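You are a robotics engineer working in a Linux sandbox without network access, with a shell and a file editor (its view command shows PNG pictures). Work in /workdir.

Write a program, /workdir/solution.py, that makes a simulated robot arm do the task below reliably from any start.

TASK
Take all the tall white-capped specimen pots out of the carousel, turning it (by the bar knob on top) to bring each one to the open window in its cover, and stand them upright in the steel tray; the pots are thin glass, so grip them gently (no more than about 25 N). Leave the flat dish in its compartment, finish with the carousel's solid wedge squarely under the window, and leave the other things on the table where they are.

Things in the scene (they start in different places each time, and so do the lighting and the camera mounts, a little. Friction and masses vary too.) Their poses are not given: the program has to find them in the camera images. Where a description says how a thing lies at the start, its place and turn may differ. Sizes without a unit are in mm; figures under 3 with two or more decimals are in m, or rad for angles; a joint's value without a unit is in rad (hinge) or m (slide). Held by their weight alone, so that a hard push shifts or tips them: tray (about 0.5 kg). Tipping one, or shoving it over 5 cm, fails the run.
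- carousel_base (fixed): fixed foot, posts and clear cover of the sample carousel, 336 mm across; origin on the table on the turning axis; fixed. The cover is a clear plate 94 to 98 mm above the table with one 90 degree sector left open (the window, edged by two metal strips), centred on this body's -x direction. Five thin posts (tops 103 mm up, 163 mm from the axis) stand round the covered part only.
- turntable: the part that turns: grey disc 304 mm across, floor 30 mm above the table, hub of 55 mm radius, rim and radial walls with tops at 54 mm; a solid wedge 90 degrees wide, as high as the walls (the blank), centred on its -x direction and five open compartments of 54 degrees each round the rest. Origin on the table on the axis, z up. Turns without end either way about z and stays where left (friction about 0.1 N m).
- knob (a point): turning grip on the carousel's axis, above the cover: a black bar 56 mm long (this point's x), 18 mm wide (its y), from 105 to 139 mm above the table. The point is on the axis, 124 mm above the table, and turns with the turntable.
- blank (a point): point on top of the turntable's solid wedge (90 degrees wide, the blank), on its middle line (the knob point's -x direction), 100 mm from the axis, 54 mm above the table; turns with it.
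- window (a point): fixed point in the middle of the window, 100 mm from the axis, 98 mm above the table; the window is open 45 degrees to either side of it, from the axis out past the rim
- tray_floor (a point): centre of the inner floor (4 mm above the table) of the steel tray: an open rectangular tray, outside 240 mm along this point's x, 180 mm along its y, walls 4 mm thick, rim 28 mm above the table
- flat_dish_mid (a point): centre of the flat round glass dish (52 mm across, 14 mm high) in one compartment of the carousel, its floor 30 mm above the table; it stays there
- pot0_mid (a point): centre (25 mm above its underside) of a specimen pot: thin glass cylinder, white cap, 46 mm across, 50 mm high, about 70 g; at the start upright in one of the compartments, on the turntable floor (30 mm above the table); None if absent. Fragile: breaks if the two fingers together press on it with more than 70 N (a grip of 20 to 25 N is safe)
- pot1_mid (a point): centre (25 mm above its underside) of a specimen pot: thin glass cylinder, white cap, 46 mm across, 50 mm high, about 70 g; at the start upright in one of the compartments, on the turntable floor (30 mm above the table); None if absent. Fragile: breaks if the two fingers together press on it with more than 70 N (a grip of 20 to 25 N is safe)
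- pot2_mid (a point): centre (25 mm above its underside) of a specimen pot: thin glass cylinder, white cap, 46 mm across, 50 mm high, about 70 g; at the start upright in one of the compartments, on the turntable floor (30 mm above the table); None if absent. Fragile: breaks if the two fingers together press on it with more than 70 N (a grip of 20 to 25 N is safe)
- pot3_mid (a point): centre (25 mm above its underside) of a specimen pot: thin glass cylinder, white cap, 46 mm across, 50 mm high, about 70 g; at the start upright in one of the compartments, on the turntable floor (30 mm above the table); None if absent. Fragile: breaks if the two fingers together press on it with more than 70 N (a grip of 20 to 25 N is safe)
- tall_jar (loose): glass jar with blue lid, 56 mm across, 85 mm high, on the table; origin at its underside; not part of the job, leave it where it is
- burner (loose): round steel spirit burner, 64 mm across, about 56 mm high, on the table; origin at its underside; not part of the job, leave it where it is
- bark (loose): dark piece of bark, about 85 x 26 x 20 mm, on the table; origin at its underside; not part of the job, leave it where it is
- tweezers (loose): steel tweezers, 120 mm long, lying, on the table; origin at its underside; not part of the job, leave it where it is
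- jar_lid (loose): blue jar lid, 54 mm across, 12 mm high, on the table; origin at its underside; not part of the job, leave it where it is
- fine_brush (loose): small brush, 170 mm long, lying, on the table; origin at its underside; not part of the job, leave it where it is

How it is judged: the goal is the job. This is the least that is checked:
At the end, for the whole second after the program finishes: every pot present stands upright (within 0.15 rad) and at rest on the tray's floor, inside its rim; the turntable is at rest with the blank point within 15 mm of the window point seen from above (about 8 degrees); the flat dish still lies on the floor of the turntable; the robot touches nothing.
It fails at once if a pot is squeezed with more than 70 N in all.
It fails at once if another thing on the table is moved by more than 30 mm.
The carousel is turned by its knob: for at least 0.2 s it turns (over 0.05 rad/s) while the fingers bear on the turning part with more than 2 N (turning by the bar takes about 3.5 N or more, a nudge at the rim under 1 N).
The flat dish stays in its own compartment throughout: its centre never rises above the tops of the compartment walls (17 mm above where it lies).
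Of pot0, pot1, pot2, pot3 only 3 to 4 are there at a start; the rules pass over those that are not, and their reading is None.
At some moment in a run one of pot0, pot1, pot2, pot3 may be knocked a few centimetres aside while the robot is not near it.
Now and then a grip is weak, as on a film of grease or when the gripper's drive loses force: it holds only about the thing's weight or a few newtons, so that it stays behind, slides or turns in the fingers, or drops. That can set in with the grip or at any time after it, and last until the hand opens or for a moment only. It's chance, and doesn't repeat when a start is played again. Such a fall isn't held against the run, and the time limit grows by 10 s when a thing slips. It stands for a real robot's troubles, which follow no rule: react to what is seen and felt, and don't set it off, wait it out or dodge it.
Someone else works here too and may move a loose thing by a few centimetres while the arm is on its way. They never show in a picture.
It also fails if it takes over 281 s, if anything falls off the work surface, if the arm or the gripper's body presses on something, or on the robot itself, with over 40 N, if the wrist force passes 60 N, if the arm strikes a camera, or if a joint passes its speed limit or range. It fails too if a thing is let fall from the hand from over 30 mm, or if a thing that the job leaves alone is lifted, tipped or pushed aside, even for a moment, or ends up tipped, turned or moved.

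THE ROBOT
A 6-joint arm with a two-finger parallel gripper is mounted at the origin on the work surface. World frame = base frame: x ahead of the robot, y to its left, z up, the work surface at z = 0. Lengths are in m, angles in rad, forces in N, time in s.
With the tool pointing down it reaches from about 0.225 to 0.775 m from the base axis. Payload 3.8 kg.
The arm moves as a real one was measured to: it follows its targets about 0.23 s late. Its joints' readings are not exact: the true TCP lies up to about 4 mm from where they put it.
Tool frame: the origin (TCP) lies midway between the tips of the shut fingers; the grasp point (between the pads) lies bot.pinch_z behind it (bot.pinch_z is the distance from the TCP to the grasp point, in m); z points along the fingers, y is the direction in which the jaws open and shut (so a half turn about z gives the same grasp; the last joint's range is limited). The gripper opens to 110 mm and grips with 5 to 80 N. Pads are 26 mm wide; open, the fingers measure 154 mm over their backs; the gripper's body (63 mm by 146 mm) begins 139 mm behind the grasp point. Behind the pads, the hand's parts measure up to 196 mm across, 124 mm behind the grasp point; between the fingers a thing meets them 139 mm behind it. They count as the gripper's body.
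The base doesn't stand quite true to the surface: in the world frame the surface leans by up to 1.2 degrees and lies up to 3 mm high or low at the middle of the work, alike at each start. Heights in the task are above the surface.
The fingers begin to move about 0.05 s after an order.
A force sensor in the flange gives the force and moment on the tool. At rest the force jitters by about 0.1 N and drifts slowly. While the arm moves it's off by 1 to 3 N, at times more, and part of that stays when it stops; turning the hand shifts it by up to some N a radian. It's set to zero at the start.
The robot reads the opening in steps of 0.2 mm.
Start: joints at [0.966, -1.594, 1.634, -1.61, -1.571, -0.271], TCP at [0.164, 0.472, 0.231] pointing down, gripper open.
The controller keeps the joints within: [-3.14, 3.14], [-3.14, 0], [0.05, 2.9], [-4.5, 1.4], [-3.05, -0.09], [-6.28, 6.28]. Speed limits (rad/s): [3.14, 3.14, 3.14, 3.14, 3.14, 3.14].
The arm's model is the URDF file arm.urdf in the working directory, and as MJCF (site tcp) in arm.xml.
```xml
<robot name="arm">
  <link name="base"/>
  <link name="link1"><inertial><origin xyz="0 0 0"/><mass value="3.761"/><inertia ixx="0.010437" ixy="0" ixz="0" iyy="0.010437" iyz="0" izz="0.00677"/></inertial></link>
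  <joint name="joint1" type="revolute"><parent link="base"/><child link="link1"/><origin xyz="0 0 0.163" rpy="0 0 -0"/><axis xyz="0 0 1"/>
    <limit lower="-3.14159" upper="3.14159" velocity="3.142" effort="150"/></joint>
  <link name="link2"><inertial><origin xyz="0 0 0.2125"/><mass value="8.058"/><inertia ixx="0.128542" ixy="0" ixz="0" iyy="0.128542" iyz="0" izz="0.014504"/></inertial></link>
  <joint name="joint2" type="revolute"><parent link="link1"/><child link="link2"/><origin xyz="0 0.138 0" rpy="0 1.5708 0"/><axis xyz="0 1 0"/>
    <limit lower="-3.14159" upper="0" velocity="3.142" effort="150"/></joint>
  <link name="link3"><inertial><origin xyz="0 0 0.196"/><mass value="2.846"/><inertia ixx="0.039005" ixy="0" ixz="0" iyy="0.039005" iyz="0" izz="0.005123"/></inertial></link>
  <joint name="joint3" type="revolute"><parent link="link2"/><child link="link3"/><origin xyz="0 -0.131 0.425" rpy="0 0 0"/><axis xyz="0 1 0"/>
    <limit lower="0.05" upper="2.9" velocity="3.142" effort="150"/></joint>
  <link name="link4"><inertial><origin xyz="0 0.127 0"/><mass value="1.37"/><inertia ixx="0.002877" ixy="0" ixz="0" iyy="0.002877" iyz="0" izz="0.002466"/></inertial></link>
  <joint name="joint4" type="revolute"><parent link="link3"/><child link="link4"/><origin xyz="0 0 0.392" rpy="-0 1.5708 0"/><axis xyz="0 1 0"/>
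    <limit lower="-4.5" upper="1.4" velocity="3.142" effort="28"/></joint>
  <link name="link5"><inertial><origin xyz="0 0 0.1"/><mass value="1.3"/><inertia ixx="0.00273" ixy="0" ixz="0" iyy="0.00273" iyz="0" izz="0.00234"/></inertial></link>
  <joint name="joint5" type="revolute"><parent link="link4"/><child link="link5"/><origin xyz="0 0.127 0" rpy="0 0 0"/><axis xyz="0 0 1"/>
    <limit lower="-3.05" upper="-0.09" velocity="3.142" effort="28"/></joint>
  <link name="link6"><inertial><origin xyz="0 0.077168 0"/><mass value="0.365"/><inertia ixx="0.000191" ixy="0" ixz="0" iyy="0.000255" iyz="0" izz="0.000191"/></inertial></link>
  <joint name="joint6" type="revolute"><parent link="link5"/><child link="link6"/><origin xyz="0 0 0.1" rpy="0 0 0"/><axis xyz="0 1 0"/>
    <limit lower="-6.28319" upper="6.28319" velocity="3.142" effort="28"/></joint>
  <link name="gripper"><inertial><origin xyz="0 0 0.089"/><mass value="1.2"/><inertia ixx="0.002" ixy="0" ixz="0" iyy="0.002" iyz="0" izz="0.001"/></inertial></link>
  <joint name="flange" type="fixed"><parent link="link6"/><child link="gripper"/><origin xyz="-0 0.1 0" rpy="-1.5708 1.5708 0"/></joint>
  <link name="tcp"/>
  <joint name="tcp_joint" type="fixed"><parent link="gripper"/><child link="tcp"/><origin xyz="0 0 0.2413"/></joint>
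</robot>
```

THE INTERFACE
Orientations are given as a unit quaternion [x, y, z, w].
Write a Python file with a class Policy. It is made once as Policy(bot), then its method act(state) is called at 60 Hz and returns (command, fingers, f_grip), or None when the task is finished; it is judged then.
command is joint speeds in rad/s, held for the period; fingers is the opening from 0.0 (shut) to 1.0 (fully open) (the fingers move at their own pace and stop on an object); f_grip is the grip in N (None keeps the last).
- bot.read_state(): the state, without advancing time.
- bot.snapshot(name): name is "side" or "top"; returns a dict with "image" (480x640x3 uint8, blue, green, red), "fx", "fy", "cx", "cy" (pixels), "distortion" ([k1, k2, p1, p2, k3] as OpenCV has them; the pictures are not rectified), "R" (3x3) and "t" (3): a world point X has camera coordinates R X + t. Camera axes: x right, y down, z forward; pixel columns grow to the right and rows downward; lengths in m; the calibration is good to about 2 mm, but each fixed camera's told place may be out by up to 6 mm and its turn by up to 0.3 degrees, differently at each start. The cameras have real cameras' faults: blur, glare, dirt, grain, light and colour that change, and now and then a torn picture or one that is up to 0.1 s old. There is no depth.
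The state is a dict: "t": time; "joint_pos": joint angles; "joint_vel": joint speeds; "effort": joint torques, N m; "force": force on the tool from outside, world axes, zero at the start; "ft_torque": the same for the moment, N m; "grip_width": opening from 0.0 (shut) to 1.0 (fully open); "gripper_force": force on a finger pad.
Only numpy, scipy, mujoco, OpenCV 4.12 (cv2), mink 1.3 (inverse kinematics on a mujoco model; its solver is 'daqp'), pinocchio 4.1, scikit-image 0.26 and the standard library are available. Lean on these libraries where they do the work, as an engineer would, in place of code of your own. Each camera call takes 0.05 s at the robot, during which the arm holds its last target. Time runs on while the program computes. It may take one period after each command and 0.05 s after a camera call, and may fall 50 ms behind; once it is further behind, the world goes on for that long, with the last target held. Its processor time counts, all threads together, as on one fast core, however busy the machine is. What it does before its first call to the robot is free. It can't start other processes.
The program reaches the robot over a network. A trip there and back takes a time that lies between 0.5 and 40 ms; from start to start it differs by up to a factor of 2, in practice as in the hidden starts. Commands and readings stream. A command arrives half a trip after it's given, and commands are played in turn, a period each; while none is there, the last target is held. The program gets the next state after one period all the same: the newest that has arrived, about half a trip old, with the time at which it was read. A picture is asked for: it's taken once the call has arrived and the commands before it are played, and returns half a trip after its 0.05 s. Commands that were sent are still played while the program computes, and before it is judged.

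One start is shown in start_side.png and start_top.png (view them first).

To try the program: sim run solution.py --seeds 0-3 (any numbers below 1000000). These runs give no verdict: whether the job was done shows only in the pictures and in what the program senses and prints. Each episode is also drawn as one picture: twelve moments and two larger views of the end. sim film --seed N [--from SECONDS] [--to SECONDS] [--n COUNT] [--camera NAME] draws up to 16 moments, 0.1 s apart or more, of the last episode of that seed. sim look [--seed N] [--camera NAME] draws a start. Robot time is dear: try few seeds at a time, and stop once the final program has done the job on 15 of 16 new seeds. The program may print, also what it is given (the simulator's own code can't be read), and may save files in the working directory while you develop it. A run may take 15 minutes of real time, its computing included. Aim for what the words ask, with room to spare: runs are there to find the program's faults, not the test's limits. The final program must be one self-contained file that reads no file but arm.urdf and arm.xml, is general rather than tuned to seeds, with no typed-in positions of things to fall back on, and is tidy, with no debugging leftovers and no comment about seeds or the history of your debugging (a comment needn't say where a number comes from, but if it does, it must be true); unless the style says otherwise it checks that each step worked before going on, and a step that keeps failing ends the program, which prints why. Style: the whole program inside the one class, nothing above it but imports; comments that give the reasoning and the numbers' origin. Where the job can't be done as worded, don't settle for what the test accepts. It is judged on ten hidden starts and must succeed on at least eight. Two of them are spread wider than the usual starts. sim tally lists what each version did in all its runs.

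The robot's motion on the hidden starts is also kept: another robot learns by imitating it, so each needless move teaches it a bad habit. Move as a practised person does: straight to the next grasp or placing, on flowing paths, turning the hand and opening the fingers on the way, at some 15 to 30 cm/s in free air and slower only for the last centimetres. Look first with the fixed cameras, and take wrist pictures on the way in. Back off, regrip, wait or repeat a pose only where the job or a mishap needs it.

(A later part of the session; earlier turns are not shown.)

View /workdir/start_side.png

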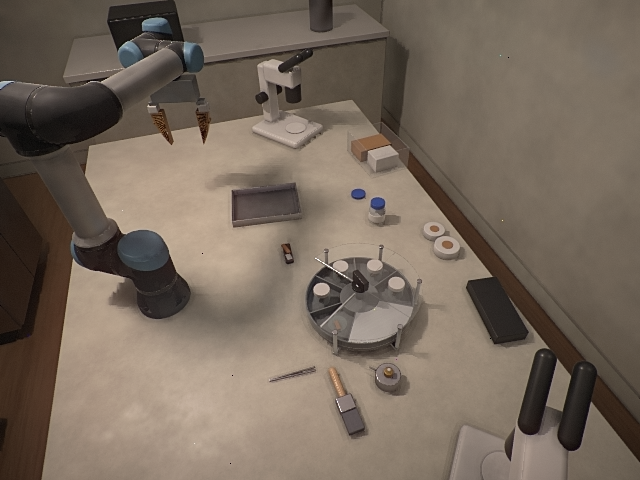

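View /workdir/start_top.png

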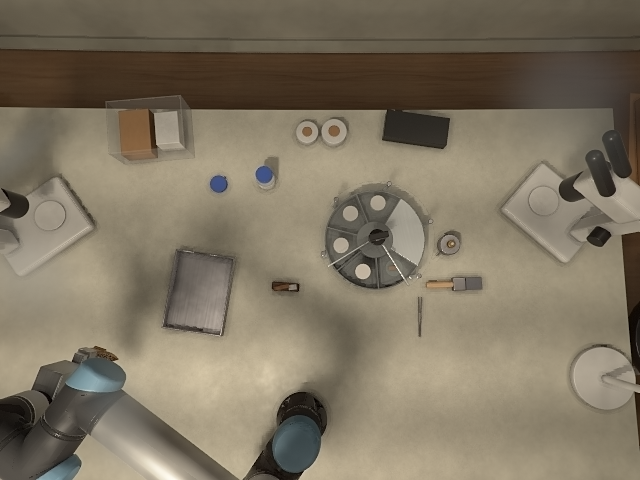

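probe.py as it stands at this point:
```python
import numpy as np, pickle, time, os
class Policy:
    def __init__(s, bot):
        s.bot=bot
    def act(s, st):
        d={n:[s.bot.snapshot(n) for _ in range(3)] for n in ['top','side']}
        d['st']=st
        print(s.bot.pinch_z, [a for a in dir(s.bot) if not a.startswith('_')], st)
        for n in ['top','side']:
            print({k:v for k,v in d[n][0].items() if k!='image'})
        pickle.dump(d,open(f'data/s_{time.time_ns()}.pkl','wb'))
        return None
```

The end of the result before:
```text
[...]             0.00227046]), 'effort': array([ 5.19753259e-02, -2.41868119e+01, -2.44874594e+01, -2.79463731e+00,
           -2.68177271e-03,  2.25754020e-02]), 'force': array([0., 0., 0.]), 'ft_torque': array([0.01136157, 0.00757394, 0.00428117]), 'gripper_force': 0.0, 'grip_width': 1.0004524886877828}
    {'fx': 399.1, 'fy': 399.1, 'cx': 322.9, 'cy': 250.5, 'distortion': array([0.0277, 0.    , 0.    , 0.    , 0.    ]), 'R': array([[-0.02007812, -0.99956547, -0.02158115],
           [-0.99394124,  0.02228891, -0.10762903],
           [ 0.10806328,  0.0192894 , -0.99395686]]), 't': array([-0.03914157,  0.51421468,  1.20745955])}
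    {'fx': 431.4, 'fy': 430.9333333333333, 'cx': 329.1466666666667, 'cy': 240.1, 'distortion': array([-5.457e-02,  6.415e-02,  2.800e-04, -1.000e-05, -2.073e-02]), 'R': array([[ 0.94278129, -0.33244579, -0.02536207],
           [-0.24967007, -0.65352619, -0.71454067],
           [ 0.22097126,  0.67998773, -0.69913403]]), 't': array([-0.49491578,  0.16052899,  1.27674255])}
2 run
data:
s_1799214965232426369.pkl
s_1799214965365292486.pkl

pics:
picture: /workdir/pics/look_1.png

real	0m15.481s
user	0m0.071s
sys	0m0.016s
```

```bash
cd /workdir; sim run probe.py --seeds 2-23 | grep -c ran; ls data | wc -l; cat > mont.py <<'E'
import pickle,glob,cv2,numpy as np
F=sorted(glob.glob('data/s_*.pkl'))
D=[pickle.load(open(f,'rb')) for f in F]
for n in ['top','side']:
  for k in range(2):
    ims=[d[n][0]['image'] for d in D[12*k:12*k+12]]
    cv2.imwrite(f'/tmp/m_{n}{k}.png',np.vstack([np.hstack(ims[i*3:i*3+3]) for i in range(4)]))
E
python3 mont.py
```

View /tmp/m_top0.png

View /tmp/m_top1.png

View /tmp/m_side0.png

```text
22
24
```

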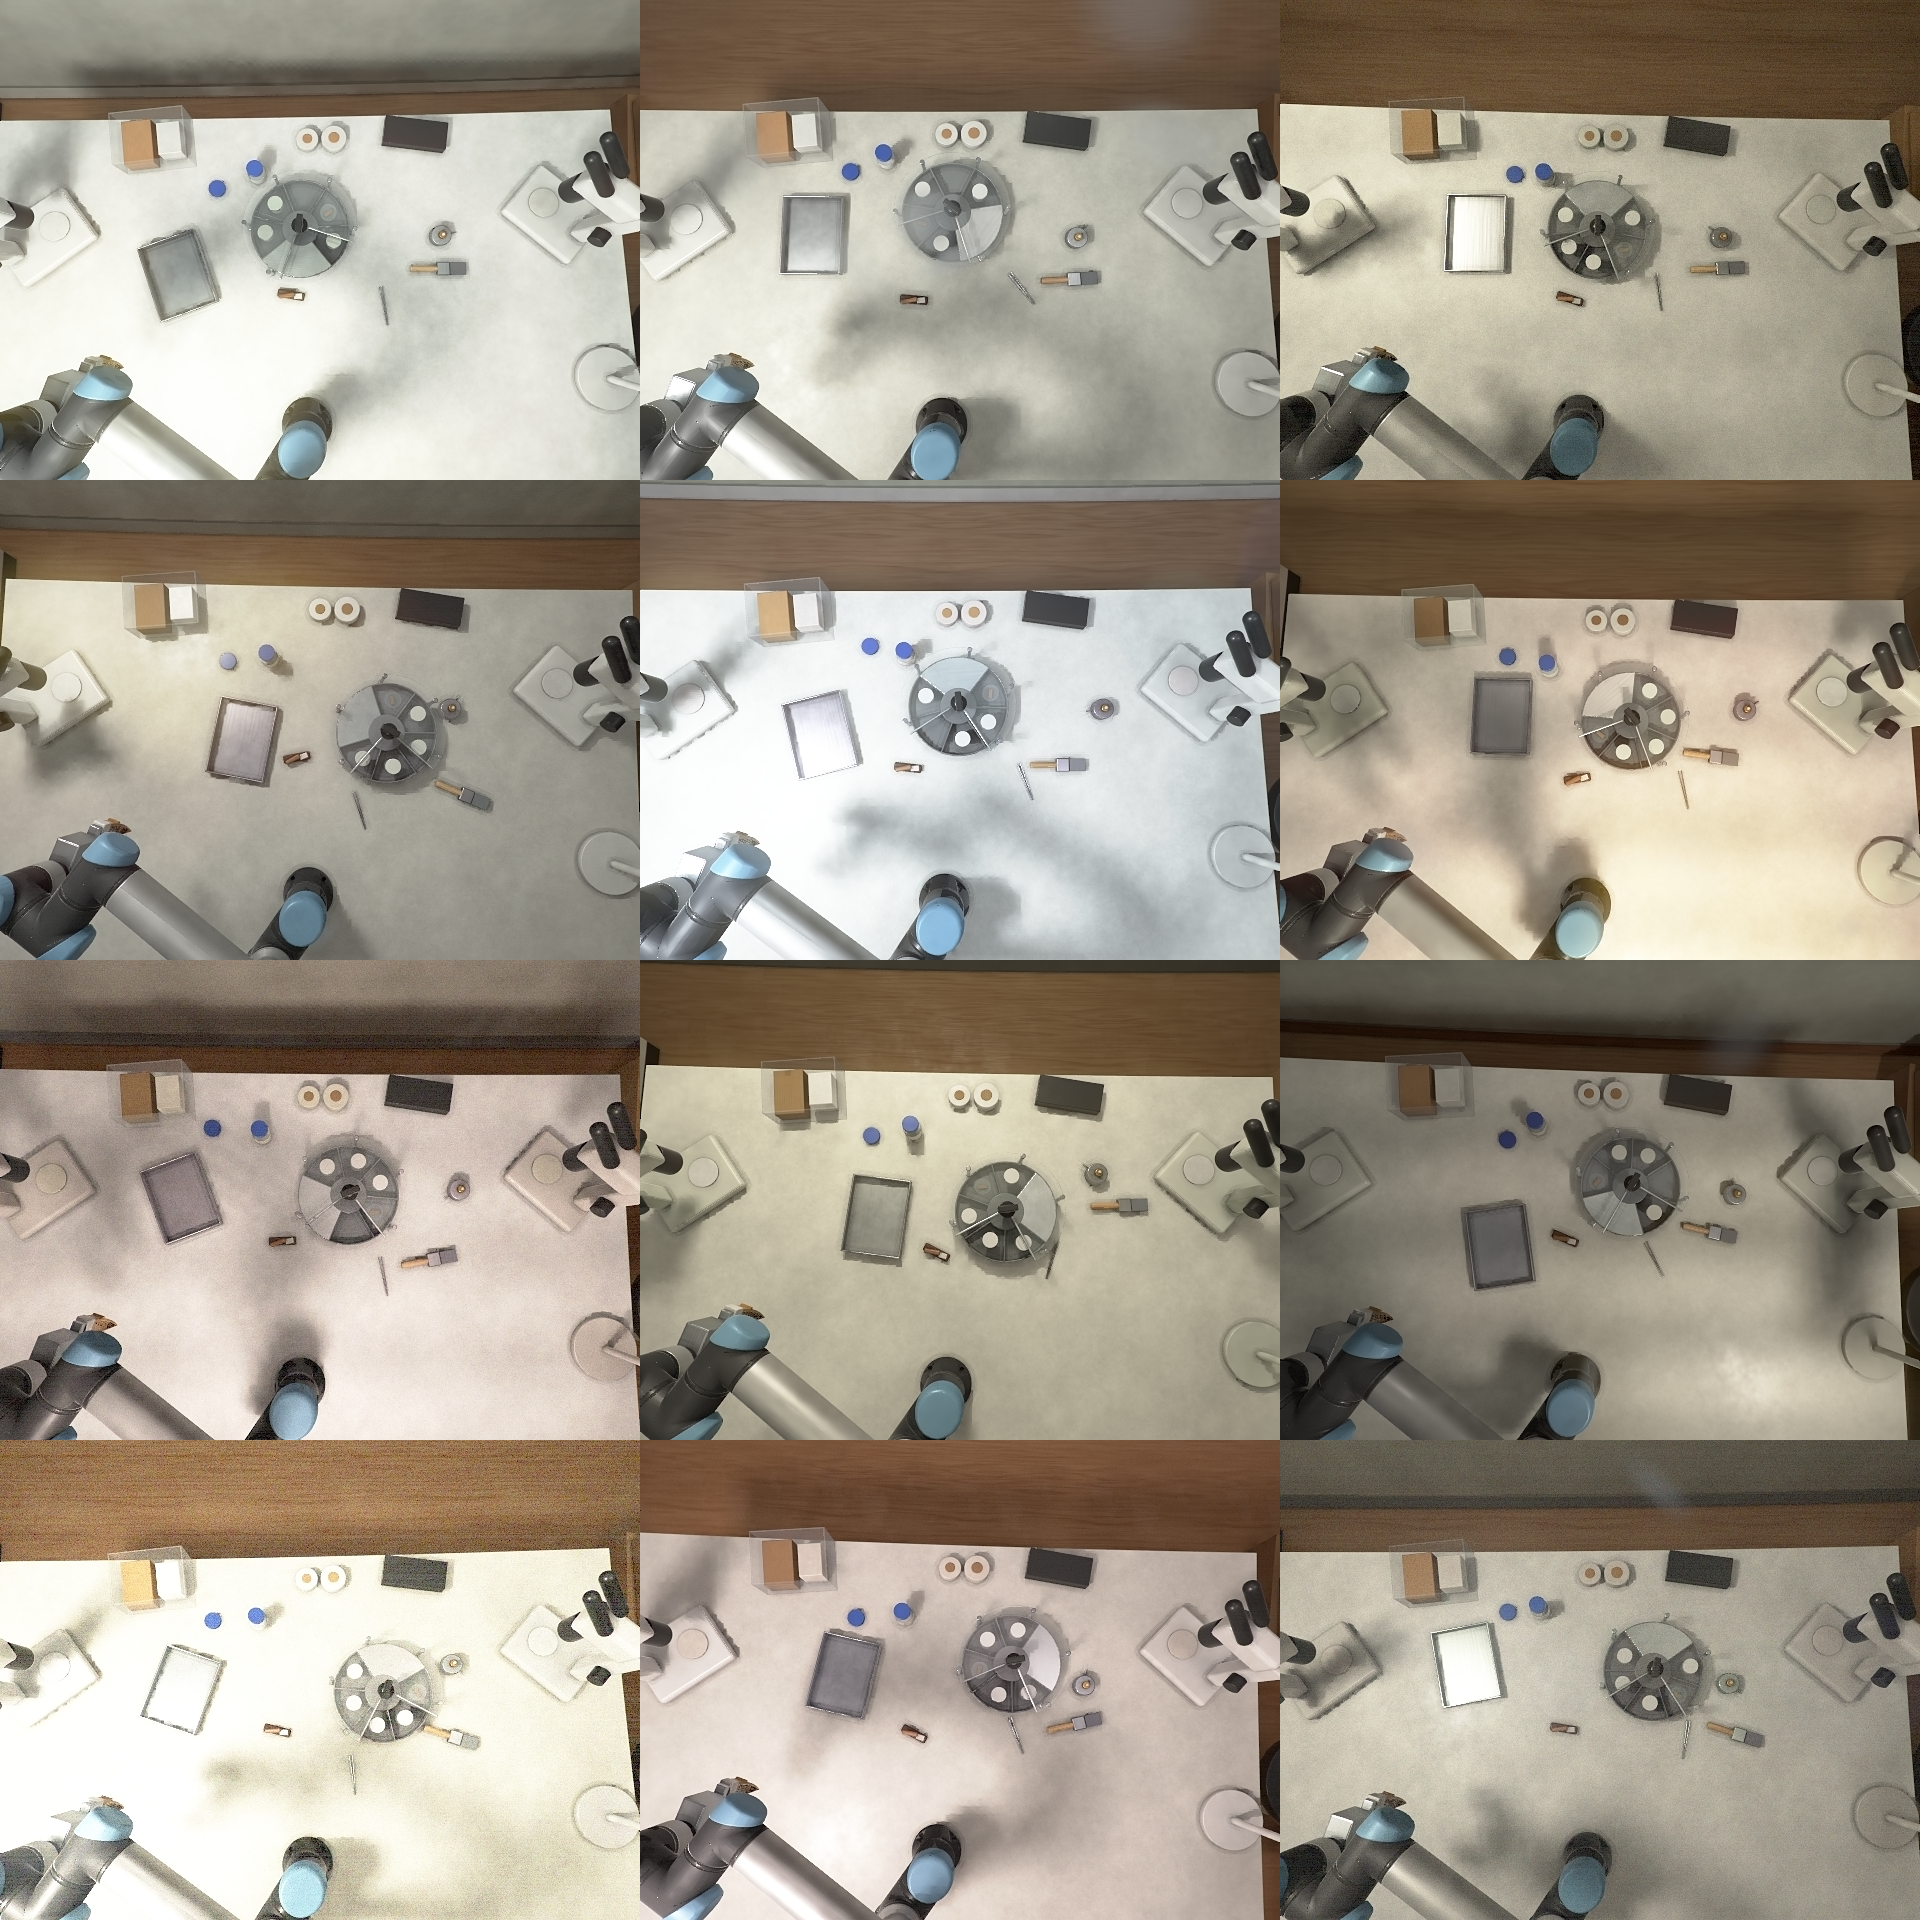

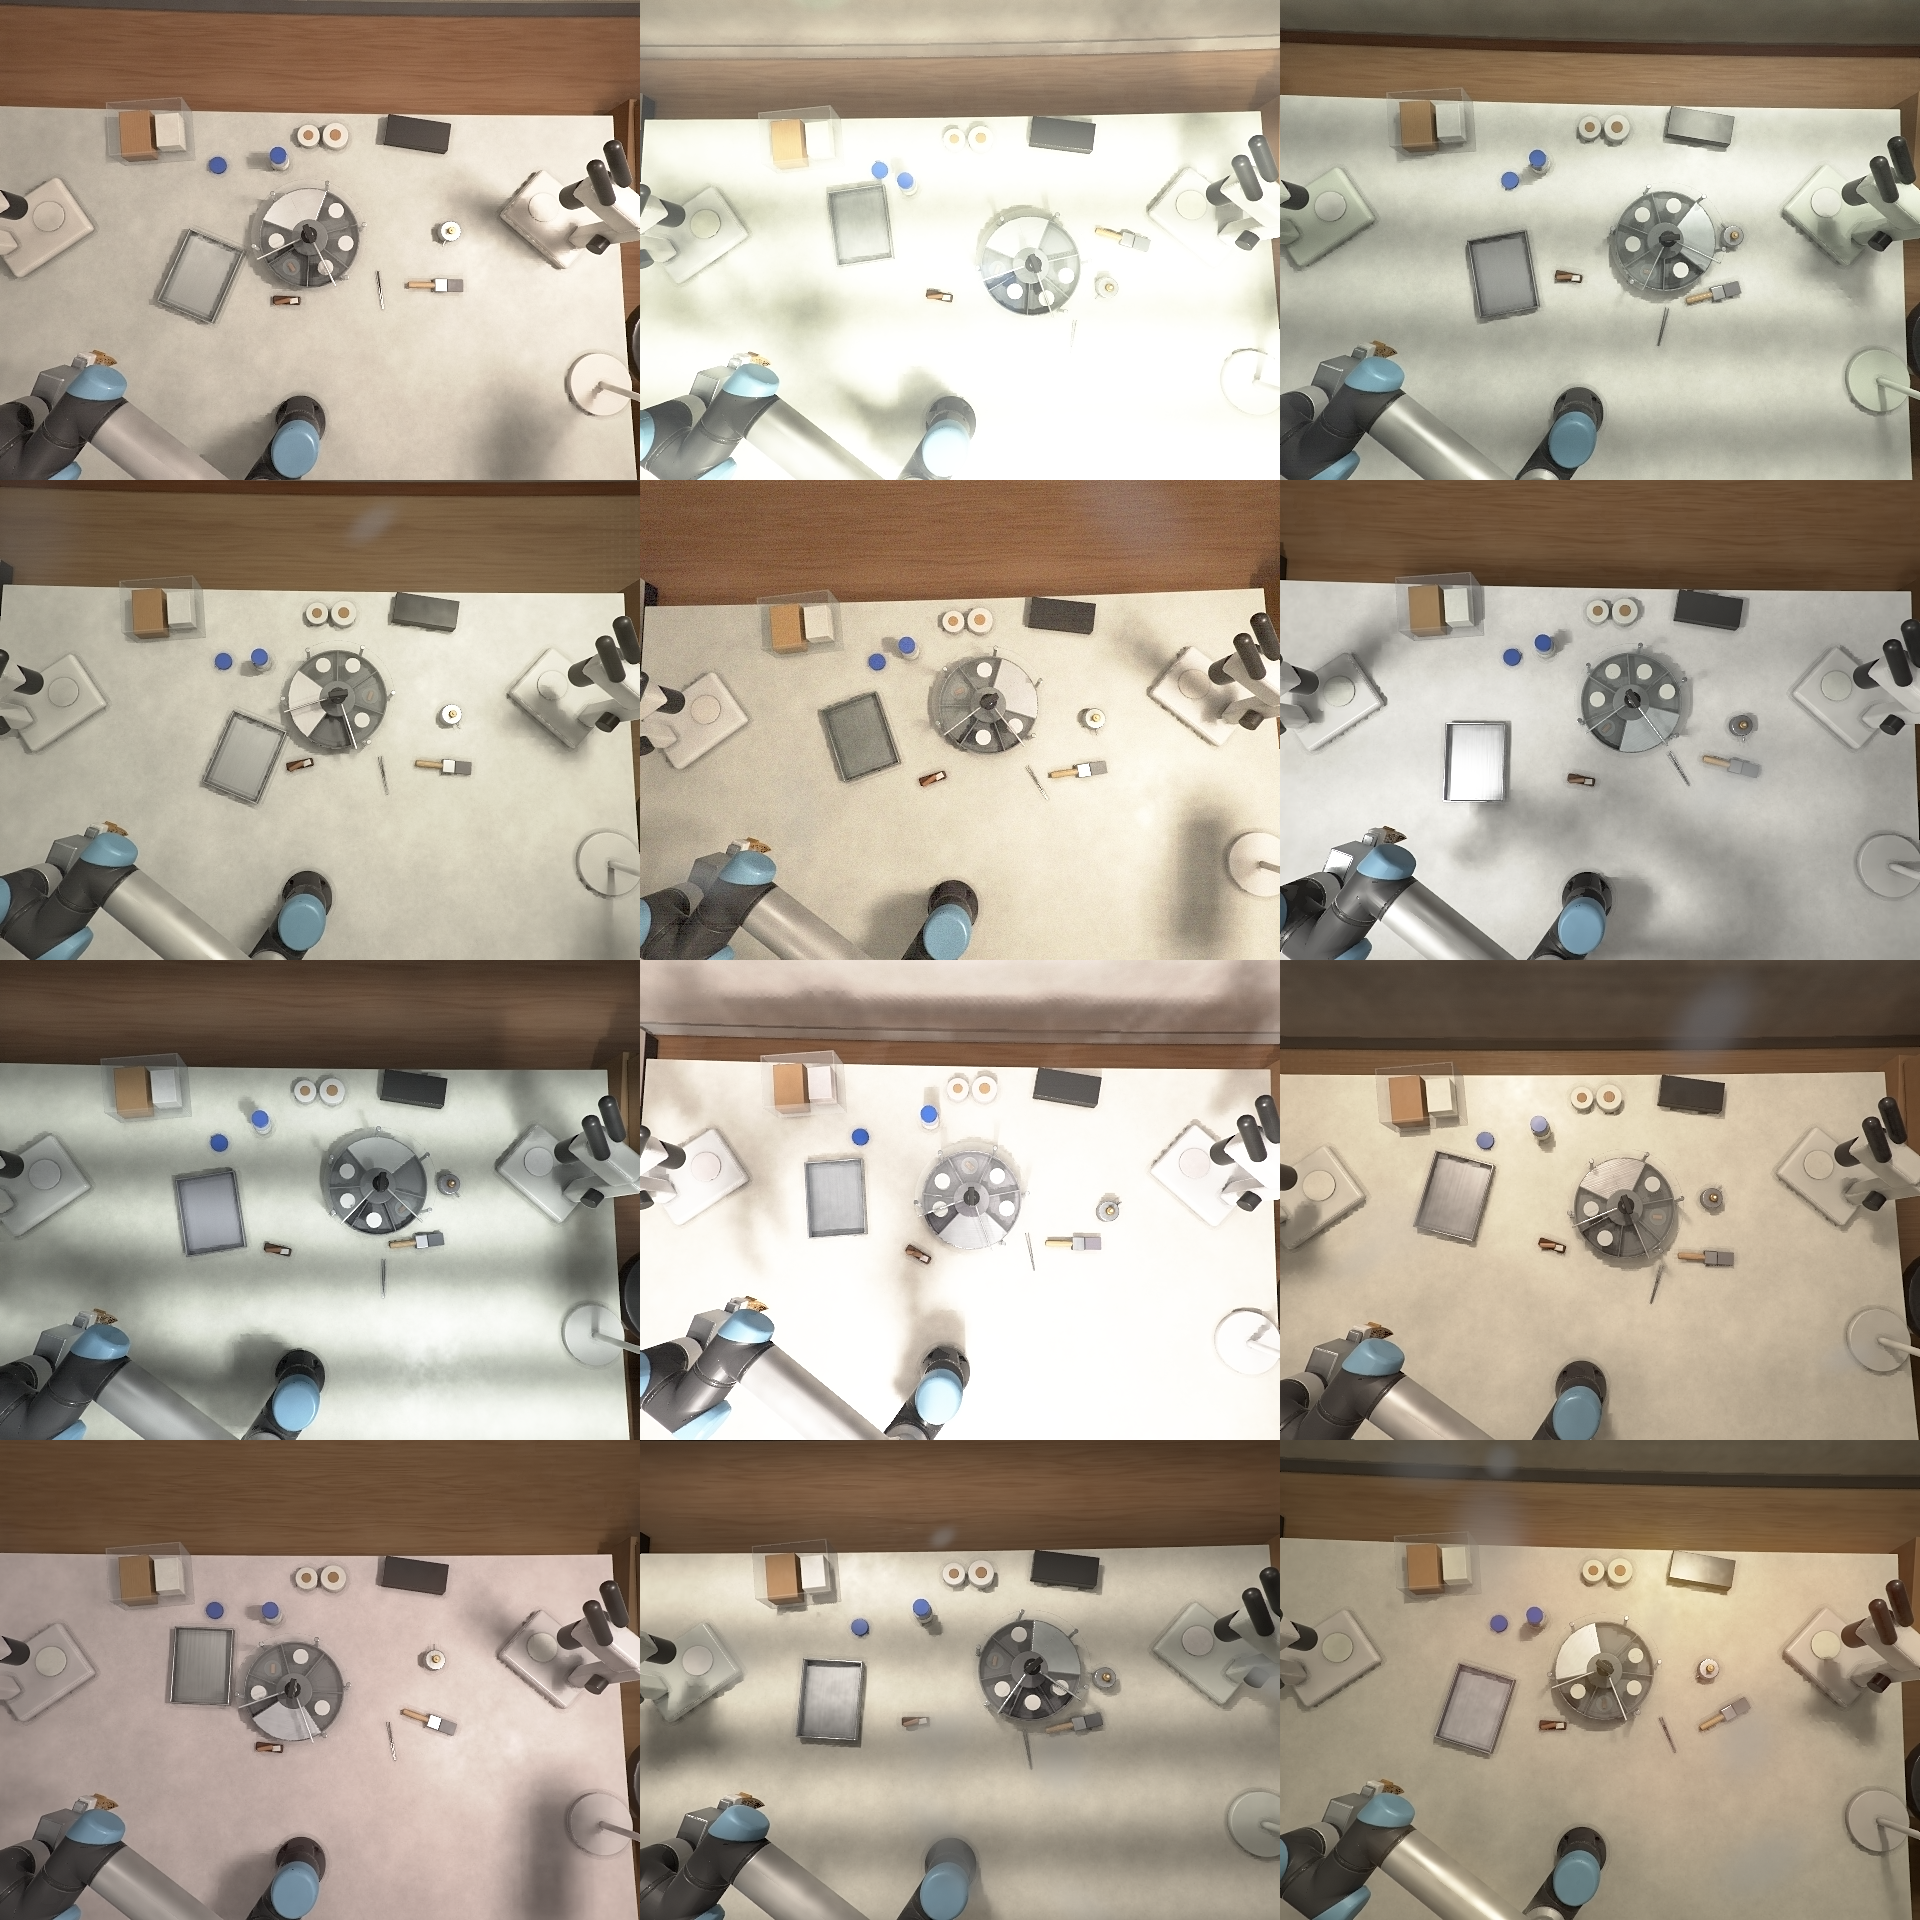

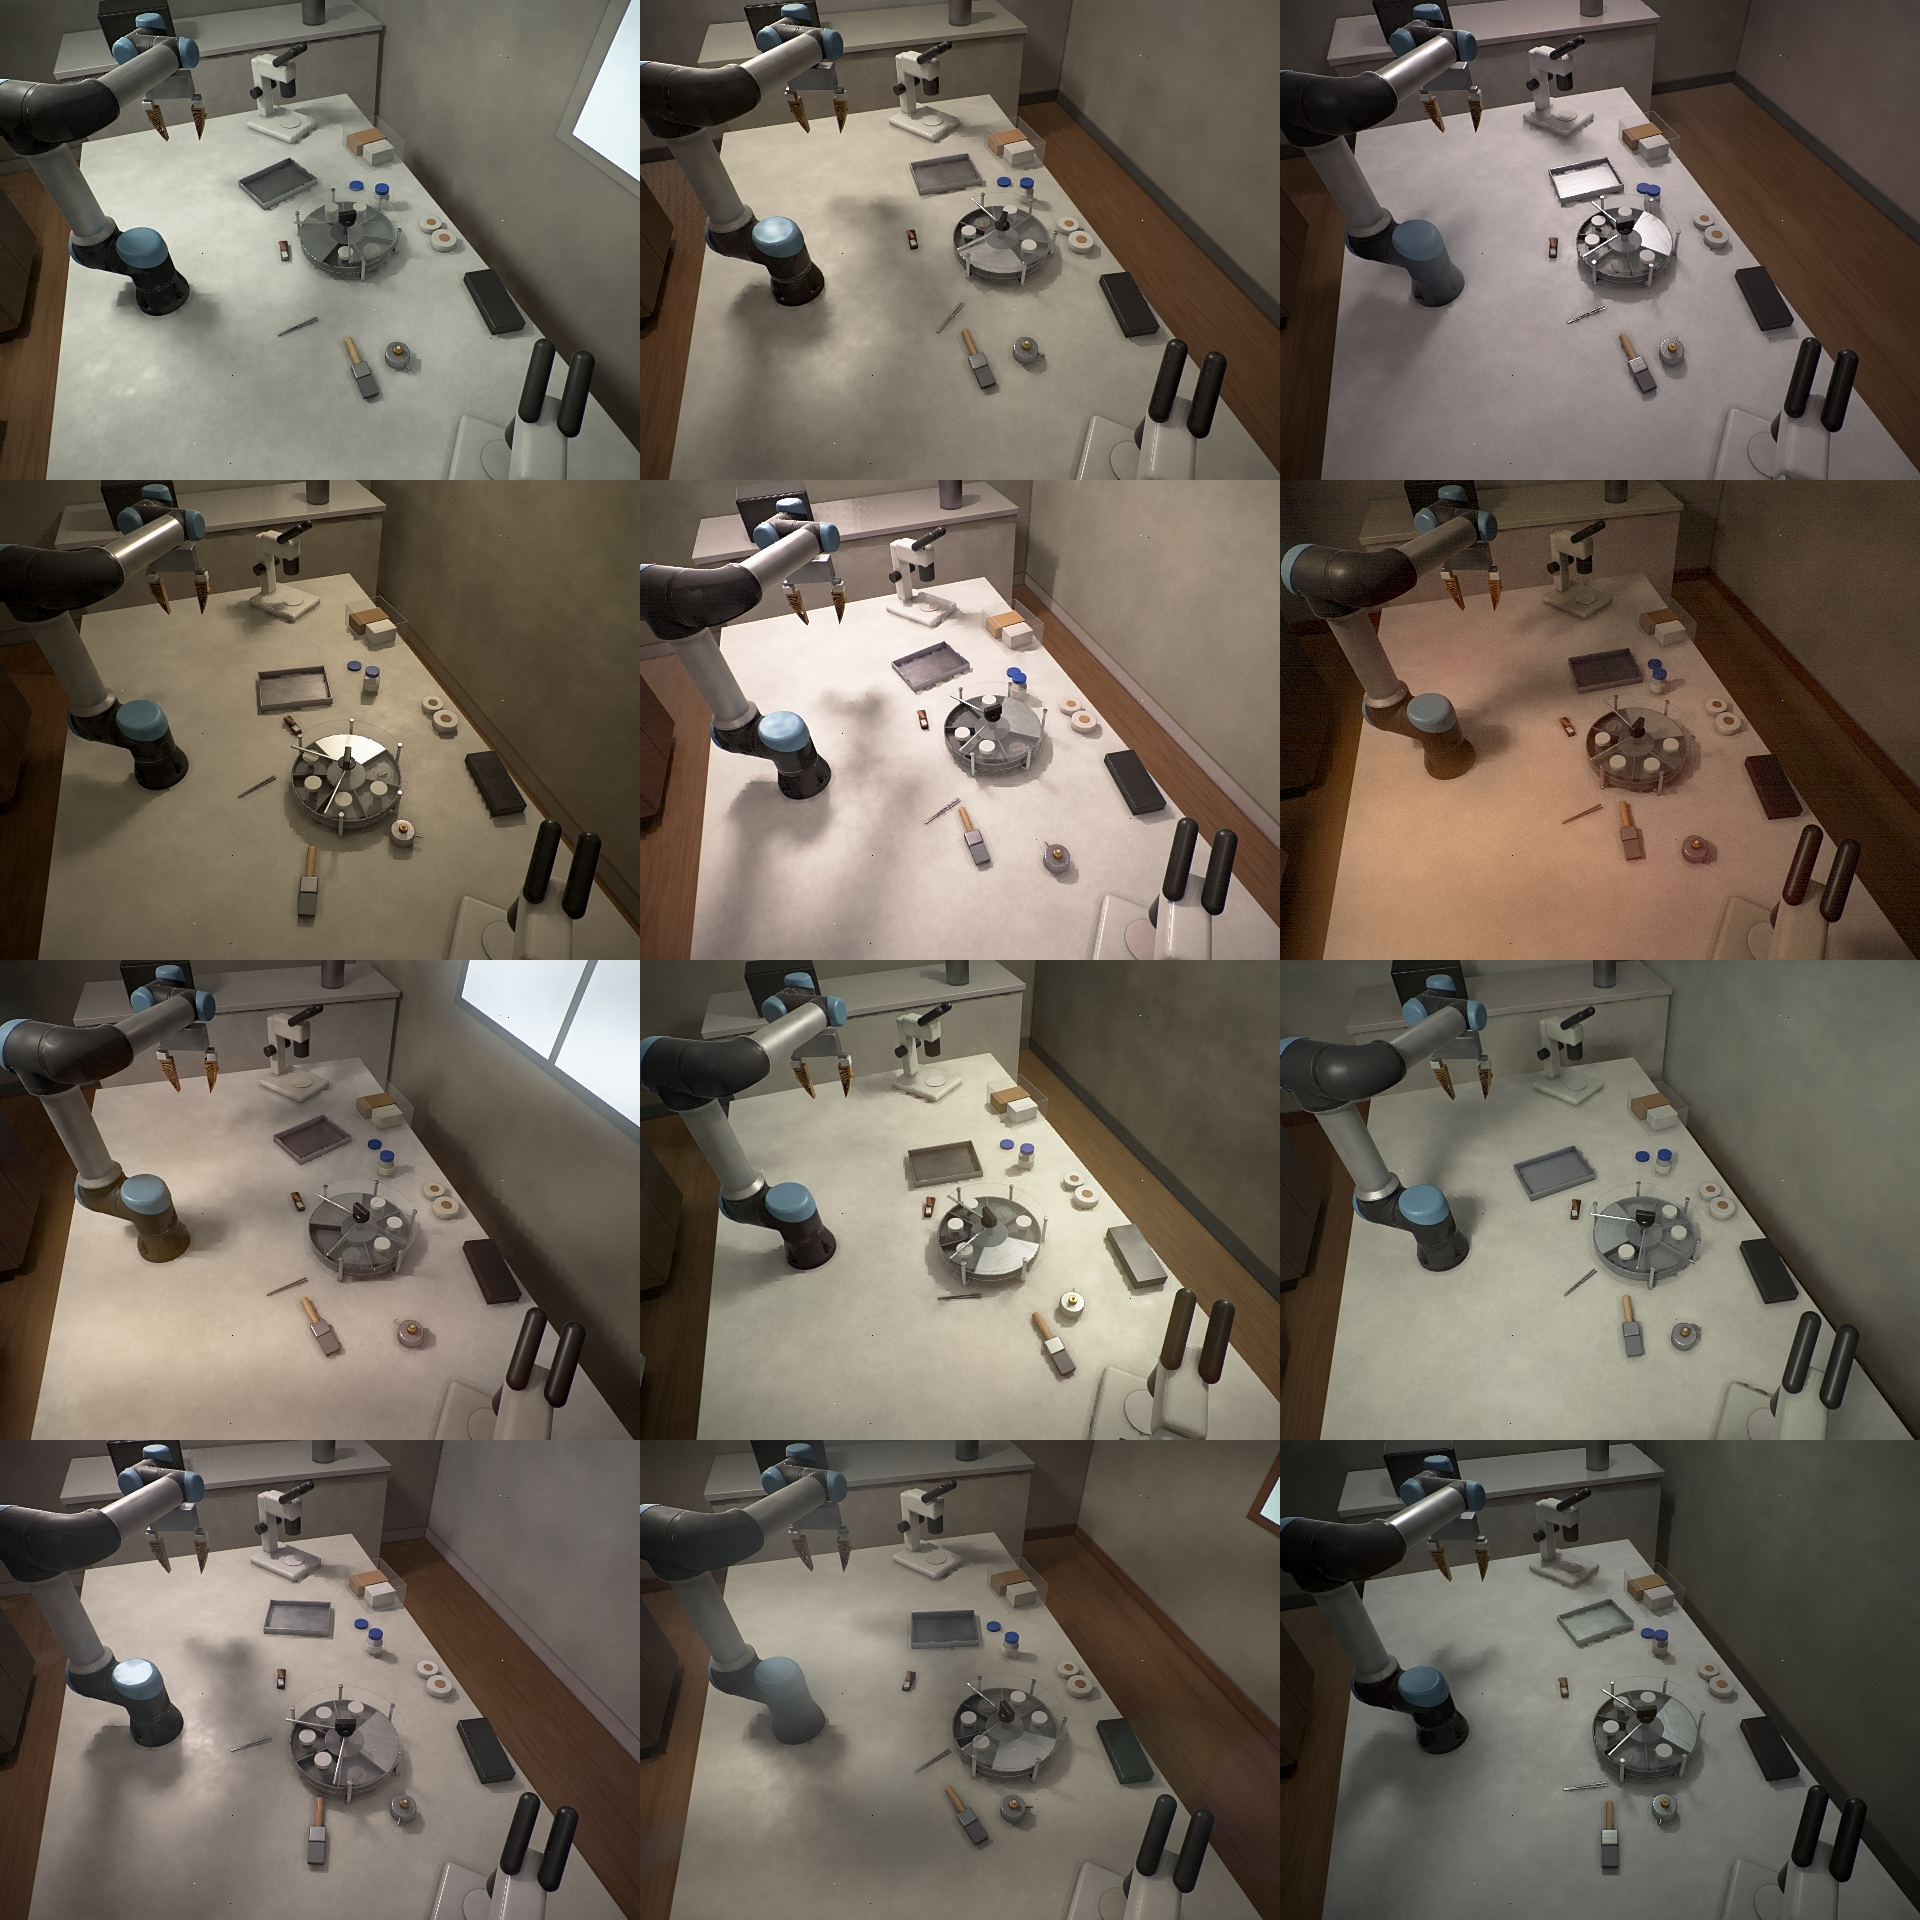

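```bash
cd /workdir; cat > v0.py <<'E'
import pickle,glob,cv2,numpy as np
D=[pickle.load(open(f,'rb')) for f in sorted(glob.glob('data/s_*.pkl'))]
def proj(c,P):
    X=P@c['R'].T+c['t']; x=X[...,0]/X[...,2]; y=X[...,1]/X[...,2]
    k1,k2,p1,p2,k3=c['distortion']; r=x*x+y*y; g=1+r*(k1+r*(k2+r*k3))
    return c['fx']*(x*g+2*p1*x*y+p2*(r+2*x*x))+c['cx'], c['fy']*(y*g+p1*(r+2*y*y)+2*p2*x*y)+c['cy']
def warp(c,x0,x1,y0,y1,z,s,im=None):
    X,Y=np.meshgrid(np.arange(x0,x1,s),np.arange(y0,y1,s),indexing='ij')
    u,v=proj(c,np.stack([X,Y,X*0+z],-1))
    return cv2.remap(c['image'] if im is None else im,u.astype('f4'),v.astype('f4'),cv2.INTER_CUBIC)
def find(c):
    s=.003; g=np.log(warp(c,.1,.9,-.6,.6,.054,s).astype('f4').mean(2)+10)
    g=cv2.GaussianBlur(g,(0,0),1)
    gx=cv2.Sobel(g,-1,0,1)/8; gy=cv2.Sobel(g,-1,1,0)/8; m=np.hypot(gx,gy)+.02
    gx/=m; gy/=m
    a=np.arange(-56,57)*s; X,Y=np.meshgrid(a,a,indexing='ij'); r=np.hypot(X,Y)+1e-9
    w=np.exp(-.5*((r-.152)/.002)**2); w/=w.sum()
    S=cv2.filter2D(gx,-1,w*X/r)+cv2.filter2D(gy,-1,w*Y/r)
    i,j=np.unravel_index(S.argmax(),S.shape)
    return .1+i*s,-.6+j*s,S.max()
if __name__=='__main__':
  T=[]
  for k,d in enumerate(D):
    a=find(d['top'][0]); b=find(d['side'][0]); print(k,np.round(a,3),np.round(b,3),[np.round(-d[n][0]['R'].T@d[n][0]['t'],2) for n in ['top','side']])
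    T.append([cv2.normalize(warp(d[n][0],a[0]-.2,a[0]+.1999,a[1]-.2,a[1]+.1999,.054,.00085),None,0,255,cv2.NORM_MINMAX) for n in ['top','side']])
  sel=[0,1,3,5,9,13,17,22]
  cv2.imwrite('/tmp/a.png',np.vstack([np.hstack(T[sel[2*i]]+T[sel[2*i+1]]) for i in range(4)]))
E
python3 v0.py
```

View /tmp/a.png

```text
0 [0.58  0.018 0.704] [ 0.58  -0.042  0.469] [array([ 0.38, -0.07,  1.25]), array([ 0.22, -0.93,  0.99])]
1 [ 0.628 -0.039  0.512] [ 0.625 -0.12   0.476] [array([ 0.4 , -0.08,  1.23]), array([ 0.22, -0.94,  0.98])]
2 [ 0.586 -0.045  0.663] [ 0.559 -0.129  0.404] [array([ 0.39, -0.06,  1.26]), array([ 0.22, -0.92,  1.02])]
3 [ 0.496 -0.222  0.59 ] [ 0.451 -0.309  0.528] [array([ 0.4 , -0.07,  1.26]), array([ 0.2 , -0.92,  0.98])]
4 [ 0.583 -0.051  0.658] [ 0.577 -0.129  0.427] [array([ 0.39, -0.06,  1.25]), array([ 0.21, -0.93,  1.  ])]
5 [ 0.553 -0.123  0.681] [ 0.55  -0.126  0.583] [array([ 0.38, -0.09,  1.26]), array([ 0.24, -0.96,  1.01])]
6 [ 0.562 -0.138  0.696] [ 0.571 -0.132  0.552] [array([ 0.42, -0.09,  1.25]), array([ 0.23, -0.94,  0.99])]
7 [ 0.508 -0.171  0.685] [ 0.508 -0.174  0.508] [array([ 0.38, -0.08,  1.24]), array([ 0.21, -0.95,  1.  ])]
8 [ 0.586 -0.147  0.576] [ 0.583 -0.159  0.53 ] [array([ 0.41, -0.07,  1.25]), array([ 0.24, -0.94,  1.02])]
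9 [ 0.517 -0.24   0.53 ] [ 0.505 -0.315  0.374] [array([ 0.39, -0.07,  1.26]), array([ 0.24, -0.93,  1.  ])]
10 [ 0.577 -0.219  0.603] [ 0.592 -0.273  0.457] [array([ 0.42, -0.08,  1.26]), array([ 0.24, -0.92,  1.02])]
11 [ 0.571 -0.207  0.668] [ 0.544 -0.276  0.415] [array([ 0.41, -0.08,  1.26]), array([ 0.21, -0.94,  1.01])]
12 [ 0.556 -0.015  0.554] [ 0.547 -0.015  0.575] [array([ 0.4 , -0.07,  1.25]), array([ 0.21, -0.92,  1.01])]
13 [ 0.469 -0.243  0.563] [ 0.475 -0.246  0.487] [array([ 0.39, -0.08,  1.27]), array([ 0.23, -0.94,  1.02])]
14 [ 0.529 -0.249  0.477] [ 0.481 -0.282  0.391] [array([ 0.41, -0.07,  1.25]), array([ 0.22, -0.95,  1.  ])]
15 [ 0.595 -0.075  0.578] [ 0.598 -0.081  0.513] [array([ 0.39, -0.07,  1.26]), array([ 0.22, -0.93,  1.01])]
16 [ 0.598 -0.129  0.445] [ 0.607 -0.123  0.553] [array([ 0.39, -0.1 ,  1.26]), array([ 0.24, -0.95,  0.99])]
17 [ 0.58  -0.12   0.719] [ 0.586 -0.201  0.48 ] [array([ 0.42, -0.06,  1.25]), array([ 0.22, -0.95,  0.98])]
18 [ 0.58  -0.24   0.688] [ 0.58  -0.243  0.522] [array([ 0.41, -0.06,  1.26]), array([ 0.21, -0.95,  0.99])]
19 [ 0.52  -0.063  0.614] [ 0.526 -0.054  0.51 ] [array([ 0.4 , -0.09,  1.26]), array([ 0.21, -0.93,  1.01])]
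20 [ 0.538 -0.132  0.644] [ 0.484 -0.201  0.502] [array([ 0.41, -0.06,  1.24]), array([ 0.22, -0.93,  1.  ])]
21 [0.517 0.027 0.634] [0.517 0.024 0.531] [array([ 0.41, -0.08,  1.25]), array([ 0.22, -0.94,  1.  ])]
22 [ 0.568 -0.246  0.711] [ 0.538 -0.306  0.389] [array([ 0.38, -0.09,  1.23]), array([ 0.22, -0.94,  1.  ])]
23 [ 0.553 -0.054  0.333] [ 0.55  -0.057  0.48 ] [array([ 0.4 , -0.07,  1.27]), array([ 0.21, -0.95,  1.01])]
```

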